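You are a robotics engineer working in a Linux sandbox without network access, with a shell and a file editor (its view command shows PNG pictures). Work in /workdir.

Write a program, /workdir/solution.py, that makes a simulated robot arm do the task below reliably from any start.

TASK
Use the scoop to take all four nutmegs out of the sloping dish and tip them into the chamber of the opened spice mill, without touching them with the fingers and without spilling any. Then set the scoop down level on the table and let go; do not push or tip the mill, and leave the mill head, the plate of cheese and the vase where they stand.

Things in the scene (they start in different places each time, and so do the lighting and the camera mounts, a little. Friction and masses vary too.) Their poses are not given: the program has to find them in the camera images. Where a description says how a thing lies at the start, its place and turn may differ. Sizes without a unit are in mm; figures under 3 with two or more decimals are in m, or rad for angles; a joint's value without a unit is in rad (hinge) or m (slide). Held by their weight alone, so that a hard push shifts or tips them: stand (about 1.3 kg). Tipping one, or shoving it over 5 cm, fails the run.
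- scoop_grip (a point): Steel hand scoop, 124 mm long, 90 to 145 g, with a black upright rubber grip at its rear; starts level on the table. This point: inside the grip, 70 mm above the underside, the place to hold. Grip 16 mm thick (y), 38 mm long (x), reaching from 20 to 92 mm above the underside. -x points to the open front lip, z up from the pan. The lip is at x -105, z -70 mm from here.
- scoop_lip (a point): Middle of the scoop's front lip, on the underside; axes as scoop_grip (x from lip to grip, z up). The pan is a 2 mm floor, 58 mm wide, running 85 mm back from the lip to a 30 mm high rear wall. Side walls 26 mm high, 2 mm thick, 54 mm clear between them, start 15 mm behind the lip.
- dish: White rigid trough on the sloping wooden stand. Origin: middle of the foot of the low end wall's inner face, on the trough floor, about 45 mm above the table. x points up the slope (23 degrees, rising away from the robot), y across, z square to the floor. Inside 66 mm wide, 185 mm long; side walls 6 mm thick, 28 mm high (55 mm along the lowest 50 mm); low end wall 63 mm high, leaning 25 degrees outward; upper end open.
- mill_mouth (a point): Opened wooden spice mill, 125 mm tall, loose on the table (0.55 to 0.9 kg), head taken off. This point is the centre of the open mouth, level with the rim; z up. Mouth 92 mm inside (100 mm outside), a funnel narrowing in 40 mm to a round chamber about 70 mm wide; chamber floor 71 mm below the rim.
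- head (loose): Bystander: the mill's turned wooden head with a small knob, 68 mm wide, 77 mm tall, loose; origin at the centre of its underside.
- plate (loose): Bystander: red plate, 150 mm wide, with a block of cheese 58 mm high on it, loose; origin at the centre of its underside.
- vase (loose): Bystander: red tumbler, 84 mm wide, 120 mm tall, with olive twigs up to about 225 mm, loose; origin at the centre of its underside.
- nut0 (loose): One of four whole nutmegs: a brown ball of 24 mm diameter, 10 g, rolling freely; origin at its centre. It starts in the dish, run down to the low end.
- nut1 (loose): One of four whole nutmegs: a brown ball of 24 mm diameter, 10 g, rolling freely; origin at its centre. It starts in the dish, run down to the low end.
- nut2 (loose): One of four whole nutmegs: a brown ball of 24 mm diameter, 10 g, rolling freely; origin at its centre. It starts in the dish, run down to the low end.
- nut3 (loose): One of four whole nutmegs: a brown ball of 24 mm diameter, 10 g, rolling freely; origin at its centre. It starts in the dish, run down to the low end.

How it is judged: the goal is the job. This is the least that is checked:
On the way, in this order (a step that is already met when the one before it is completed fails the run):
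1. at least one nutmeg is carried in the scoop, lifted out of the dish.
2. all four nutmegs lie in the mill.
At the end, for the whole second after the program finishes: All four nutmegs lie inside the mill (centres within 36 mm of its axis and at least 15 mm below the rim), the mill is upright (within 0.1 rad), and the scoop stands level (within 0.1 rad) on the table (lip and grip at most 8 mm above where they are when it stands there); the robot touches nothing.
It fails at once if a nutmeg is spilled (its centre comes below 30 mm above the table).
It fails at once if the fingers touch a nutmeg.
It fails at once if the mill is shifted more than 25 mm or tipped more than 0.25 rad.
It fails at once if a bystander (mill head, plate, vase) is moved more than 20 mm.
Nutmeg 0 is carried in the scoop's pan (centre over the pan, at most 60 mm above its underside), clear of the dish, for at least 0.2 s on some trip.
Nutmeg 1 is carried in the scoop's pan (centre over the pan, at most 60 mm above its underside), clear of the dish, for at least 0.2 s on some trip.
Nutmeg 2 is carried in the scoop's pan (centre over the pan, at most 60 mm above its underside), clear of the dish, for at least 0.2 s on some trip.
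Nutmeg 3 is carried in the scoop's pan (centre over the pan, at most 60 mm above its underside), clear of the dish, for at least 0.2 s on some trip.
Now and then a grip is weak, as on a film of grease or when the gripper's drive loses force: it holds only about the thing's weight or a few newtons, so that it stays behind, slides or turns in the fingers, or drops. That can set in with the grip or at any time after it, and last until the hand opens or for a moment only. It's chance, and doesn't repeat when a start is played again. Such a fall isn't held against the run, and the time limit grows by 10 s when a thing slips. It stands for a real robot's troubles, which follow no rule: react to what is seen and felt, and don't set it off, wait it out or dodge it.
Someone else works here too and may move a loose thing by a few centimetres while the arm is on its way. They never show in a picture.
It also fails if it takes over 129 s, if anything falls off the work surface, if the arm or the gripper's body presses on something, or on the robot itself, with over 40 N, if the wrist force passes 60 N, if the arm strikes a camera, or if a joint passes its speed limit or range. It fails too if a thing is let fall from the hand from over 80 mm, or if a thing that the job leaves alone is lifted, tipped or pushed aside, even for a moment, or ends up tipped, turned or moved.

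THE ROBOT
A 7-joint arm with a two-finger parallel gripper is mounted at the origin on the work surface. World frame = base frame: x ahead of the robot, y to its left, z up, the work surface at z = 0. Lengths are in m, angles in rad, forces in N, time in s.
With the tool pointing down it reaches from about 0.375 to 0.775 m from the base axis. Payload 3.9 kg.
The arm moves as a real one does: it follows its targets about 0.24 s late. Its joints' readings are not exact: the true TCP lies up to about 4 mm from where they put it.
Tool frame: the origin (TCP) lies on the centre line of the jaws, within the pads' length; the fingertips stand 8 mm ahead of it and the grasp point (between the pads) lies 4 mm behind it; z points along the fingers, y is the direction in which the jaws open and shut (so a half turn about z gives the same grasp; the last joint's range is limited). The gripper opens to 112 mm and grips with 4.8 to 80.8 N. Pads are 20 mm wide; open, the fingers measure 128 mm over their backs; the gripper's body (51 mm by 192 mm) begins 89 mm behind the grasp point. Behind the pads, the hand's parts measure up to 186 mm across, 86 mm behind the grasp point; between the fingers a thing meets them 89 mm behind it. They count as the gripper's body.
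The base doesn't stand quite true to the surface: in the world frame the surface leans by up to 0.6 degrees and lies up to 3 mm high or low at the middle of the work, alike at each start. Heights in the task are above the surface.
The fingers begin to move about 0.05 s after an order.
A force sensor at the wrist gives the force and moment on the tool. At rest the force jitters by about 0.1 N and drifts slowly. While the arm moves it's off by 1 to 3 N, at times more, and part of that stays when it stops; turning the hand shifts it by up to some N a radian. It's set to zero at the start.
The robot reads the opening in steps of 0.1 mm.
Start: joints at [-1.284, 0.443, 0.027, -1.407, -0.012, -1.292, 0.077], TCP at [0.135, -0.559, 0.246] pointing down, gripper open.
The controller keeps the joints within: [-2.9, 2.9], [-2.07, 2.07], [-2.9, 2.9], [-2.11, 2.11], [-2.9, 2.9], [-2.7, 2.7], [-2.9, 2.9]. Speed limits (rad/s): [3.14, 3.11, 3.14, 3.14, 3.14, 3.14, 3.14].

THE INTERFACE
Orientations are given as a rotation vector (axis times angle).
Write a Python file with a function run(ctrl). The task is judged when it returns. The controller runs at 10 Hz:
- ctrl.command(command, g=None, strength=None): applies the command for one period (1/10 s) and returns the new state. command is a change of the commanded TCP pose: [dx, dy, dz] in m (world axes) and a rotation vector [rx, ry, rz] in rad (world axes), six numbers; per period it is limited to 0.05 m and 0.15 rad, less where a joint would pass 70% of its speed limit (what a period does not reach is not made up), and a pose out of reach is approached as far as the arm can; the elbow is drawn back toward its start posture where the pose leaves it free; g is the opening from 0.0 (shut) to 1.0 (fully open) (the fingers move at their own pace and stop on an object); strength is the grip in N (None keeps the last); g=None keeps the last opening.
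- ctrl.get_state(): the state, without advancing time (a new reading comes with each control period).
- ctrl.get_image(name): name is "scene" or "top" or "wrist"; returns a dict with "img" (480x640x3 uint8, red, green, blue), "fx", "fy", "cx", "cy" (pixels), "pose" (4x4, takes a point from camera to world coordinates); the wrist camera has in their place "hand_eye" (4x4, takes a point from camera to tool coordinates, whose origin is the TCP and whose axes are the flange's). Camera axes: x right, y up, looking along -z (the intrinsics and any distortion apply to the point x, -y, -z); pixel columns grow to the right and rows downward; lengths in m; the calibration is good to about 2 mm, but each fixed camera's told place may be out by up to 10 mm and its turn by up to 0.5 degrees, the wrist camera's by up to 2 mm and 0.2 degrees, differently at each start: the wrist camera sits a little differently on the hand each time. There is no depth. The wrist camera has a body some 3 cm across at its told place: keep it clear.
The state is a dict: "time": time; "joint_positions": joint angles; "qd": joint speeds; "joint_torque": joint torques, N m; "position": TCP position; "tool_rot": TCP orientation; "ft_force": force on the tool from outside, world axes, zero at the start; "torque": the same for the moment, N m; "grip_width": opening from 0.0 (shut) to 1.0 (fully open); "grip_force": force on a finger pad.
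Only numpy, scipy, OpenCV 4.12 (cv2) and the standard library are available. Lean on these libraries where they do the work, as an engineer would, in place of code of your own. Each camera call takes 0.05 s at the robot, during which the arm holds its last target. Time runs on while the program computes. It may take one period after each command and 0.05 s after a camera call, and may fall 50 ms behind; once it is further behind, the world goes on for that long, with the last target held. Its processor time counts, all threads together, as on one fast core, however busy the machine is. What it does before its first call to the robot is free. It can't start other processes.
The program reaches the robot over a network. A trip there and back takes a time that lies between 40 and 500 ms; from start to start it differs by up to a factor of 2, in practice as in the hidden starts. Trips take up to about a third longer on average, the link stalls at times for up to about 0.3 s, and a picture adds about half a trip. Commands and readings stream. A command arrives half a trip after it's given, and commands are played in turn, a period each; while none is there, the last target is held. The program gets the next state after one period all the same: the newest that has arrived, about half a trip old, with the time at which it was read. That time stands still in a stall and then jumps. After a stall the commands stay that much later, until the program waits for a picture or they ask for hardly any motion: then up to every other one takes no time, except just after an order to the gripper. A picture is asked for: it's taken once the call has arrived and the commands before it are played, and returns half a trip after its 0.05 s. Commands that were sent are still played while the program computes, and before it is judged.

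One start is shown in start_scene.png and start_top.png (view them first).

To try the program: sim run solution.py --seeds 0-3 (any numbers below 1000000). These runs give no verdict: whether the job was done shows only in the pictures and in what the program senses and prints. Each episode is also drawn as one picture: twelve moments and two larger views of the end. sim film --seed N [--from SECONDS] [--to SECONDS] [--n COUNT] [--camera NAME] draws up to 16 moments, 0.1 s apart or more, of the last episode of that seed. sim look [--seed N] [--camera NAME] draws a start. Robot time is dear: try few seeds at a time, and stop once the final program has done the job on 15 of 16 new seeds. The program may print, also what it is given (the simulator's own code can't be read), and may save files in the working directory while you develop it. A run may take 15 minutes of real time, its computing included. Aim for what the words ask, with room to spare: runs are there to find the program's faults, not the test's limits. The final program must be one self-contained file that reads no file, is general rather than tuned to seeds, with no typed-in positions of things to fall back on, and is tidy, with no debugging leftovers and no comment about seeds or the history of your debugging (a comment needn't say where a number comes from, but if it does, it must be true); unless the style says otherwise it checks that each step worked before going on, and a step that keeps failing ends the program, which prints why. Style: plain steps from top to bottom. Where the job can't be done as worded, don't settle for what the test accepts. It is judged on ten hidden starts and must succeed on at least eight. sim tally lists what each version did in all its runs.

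View /workdir/start_scene.png

View /workdir/start_top.png

```bash
cd /workdir; ls -la; sim --help; sim run --help; sim look --help; sim film --help; nproc; python3 -c "import cv2,scipy,numpy;print(cv2.__version__,scipy.__version__,numpy.__version__)"; python3 -c "import matplotlib"
```

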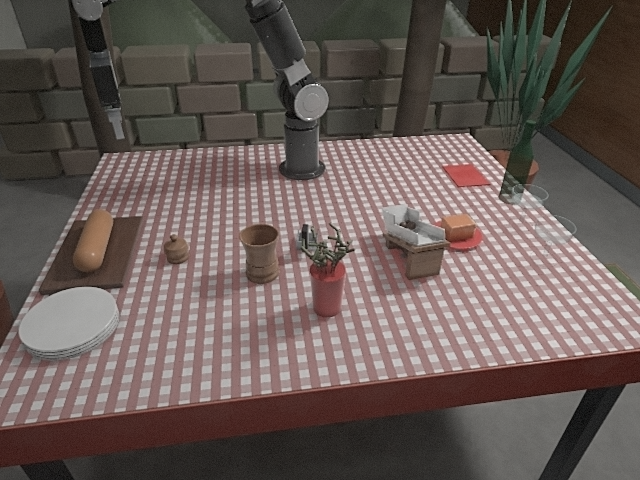

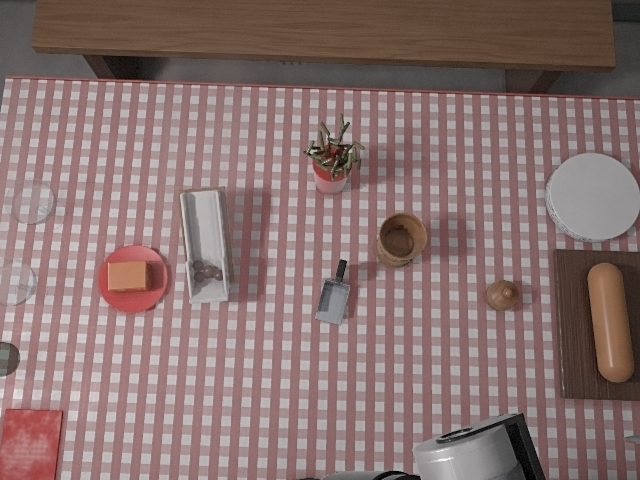

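```text
total 920
drwxr-xr-x  3 agent agent   4096 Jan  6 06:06 .
drwxr-xr-x 23 root  root    4096 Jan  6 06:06 ..
drwxr-xr-x  2 agent agent   4096 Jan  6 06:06 pics
-rw-r--r--  1 agent agent 503916 Jan  1  1970 start_scene.png
-rw-r--r--  1 agent agent 420939 Jan  1  1970 start_top.png
usage: sim [-h] {run,look,film,tally} ...

positional arguments:
  {run,look,film,tally}

options:
  -h, --help            show this help message and exit
usage: sim run [-h] [--seeds SEEDS] [--film] program

positional arguments:
  program

options:
  -h, --help     show this help message and exit
  --seeds SEEDS
  --film
usage: sim look [-h] [--seed SEED] [--camera CAMERA]

options:
  -h, --help       show this help message and exit
  --seed SEED
  --camera CAMERA
usage: sim film [-h] [--seed SEED] [--from START] [--to STOP] [--n N]
                [--camera CAMERA]

options:
  -h, --help       show this help message and exit
  --seed SEED
  --from START
  --to STOP
  --n N
  --camera CAMERA
4
4.12.0 1.16.1 2.3.5
Traceback (most recent call last):
  File "<string>", line 1, in <module>
    import matplotlib
ModuleNotFoundError: No module named 'matplotlib'
```

```bash
cd /workdir; for s in 1 2 3 4 5 6; do sim look --seed $s --camera top; done; sim look --seed 1 --camera wrist;  sim look --seed 1; ls pics
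```

```text
picture: /workdir/pics/look_1.png
picture: /workdir/pics/look_2.png
picture: /workdir/pics/look_3.png
picture: /workdir/pics/look_4.png
picture: /workdir/pics/look_5.png
picture: /workdir/pics/look_6.png
picture: /workdir/pics/look_7.png
picture: /workdir/pics/look_8.png
look_1.png
look_2.png
look_3.png
look_4.png
look_5.png
look_6.png
look_7.png
look_8.png
```

```bash
cd /workdir; python3 -c "
import cv2,numpy as np
im=[cv2.imread(f'pics/look_{i}.png') for i in range(1,9)]
print([i.shape for i in im])
cv2.imwrite('m.png',np.vstack([np.hstack(im[0:3]),np.hstack(im[3:6])]))
"
```

View /workdir/m.png

View /workdir/pics/look_7.png

View /workdir/pics/look_8.png

```text
[(480, 640, 3), (480, 640, 3), (480, 640, 3), (480, 640, 3), (480, 640, 3), (480, 640, 3), (480, 640, 3), (480, 640, 3)]
```

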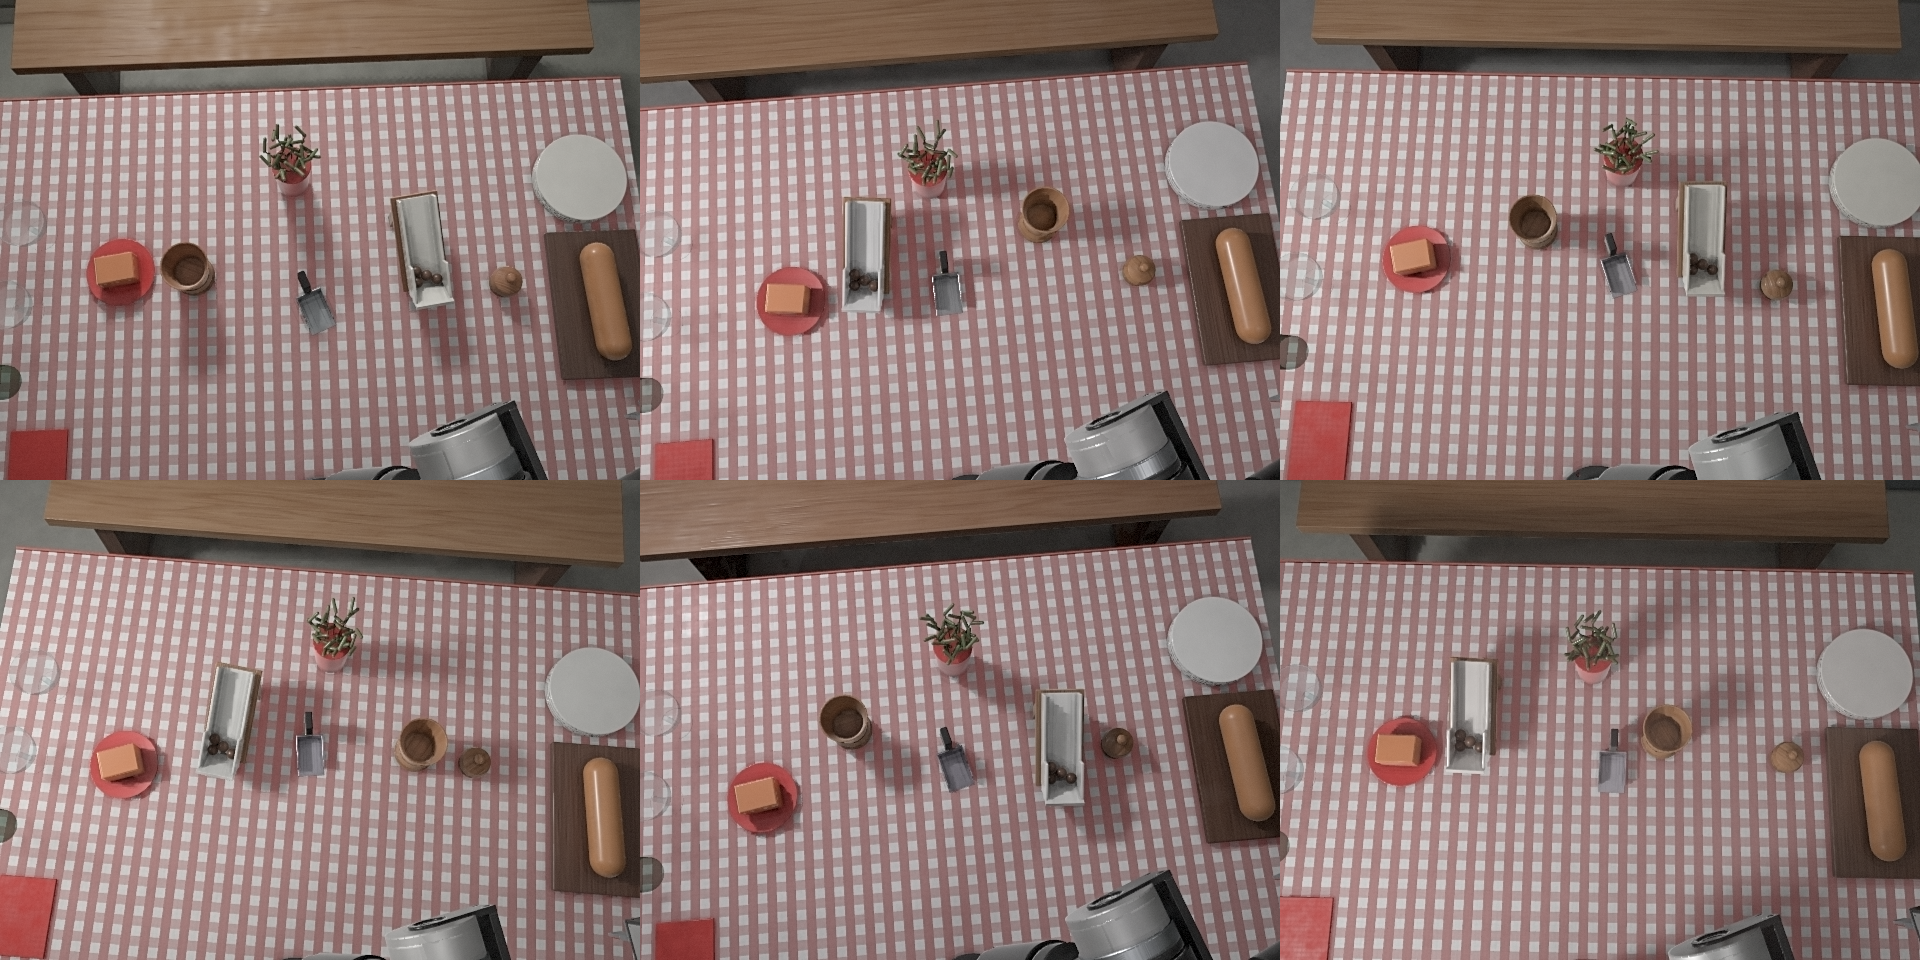

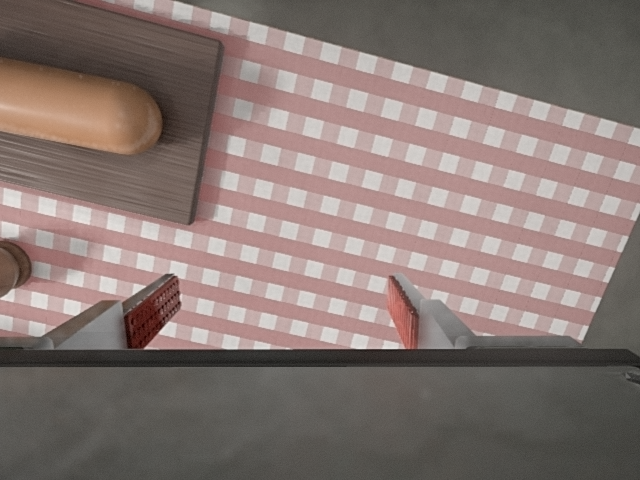

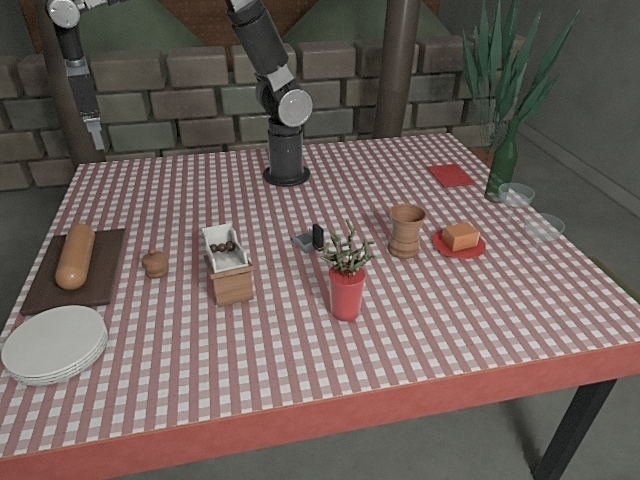

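```bash
cd /workdir; mkdir -p d; cat > p0.py <<'E'
import numpy as np, pickle,time
from scipy.spatial.transform import Rotation as R
def run(ctrl):
    np.set_printoptions(precision=4,suppress=True)
    s=ctrl.get_state(); print(s); print(R.from_rotvec(s['tool_rot']).as_matrix())
    o={}
    for n in ['scene','top','wrist']:
        im=ctrl.get_image(n); o[n]=im
        print(n,{k:v for k,v in im.items() if k!='img'}, ctrl.get_state()['time'])
    print([a for a in dir(ctrl) if not a.startswith('__')])
    pickle.dump(o,open('d/p0.pkl','wb'))
E
sim run p0.py --seeds 1
```

```text
seed 1: ran (2.83 s)
  peaks (forces smoothed over 0.04 s; joint_speed as a share of its limit): {'wrist_N': 0.02, 'joint_speed': 0.0}
  printed:
    {'time': 0.0, 'joint_positions': array([-1.2841,  0.4435,  0.0275, -1.4081, -0.0121, -1.2916,  0.077 ]), 'qd': array([-0.0007, -0.    ,  0.0011,  0.0004,  0.0006,  0.0011,  0.0005]), 'joint_torque': array([ -0.1449, -32.6517,  -1.5002,  13.0361,  -0.7297,   0.0055,
             0.0079]), 'position': array([ 0.1354, -0.5585,  0.2458]), 'tool_rot': array([-2.4686,  1.9415,  0.0017]), 'ft_force': array([0., 0., 0.]), 'torque': array([ 0.0026, -0.0059,  0.0017]), 'grip_force': 0.0, 'grip_width': 0.9996610169491525}
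    [[ 0.2357 -0.9718 -0.0003]
     [-0.9718 -0.2357  0.0014]
     [-0.0014 -0.0001 -1.    ]]
    scene {'fx': 466.277268557674, 'fy': 466.277268557674, 'cx': 323.2135237339071, 'cy': 241.72958322713998, 'pose': array([[ 0.211 , -0.5742,  0.7911,  1.5037],
           [ 0.9774,  0.1132, -0.1785, -0.2019],
           [ 0.0129,  0.8109,  0.5851,  0.7883],
           [ 0.    ,  0.    ,  0.    ,  1.    ]])} 0.35
    top {'fx': 640.3705740756525, 'fy': 640.3705740756525, 'cx': 310.5980477951057, 'cy': 238.34622229964597, 'pose': array([[-0.0369,  0.9732, -0.2269,  0.2541],
           [-0.9992, -0.0394, -0.0067,  0.0022],
           [-0.0154,  0.2265,  0.9739,  1.3897],
           [ 0.    ,  0.    ,  0.    ,  1.    ]])} 0.7667
    wrist {'fx': 370.1052525570689, 'fy': 370.1052525570689, 'cx': 319.17901654375015, 'cy': 243.3448290813494, 'hand_eye': array([[ 0.0004,  0.9738,  0.2273,  0.0702],
           [ 1.    , -0.0005,  0.0004,  0.0185],
           [ 0.0006,  0.2273, -0.9738, -0.1843],
           [ 0.    ,  0.    ,  0.    ,  1.    ]])} 1.3667
    ['MotionError', 'command', 'get_image', 'get_state']
1 run
```

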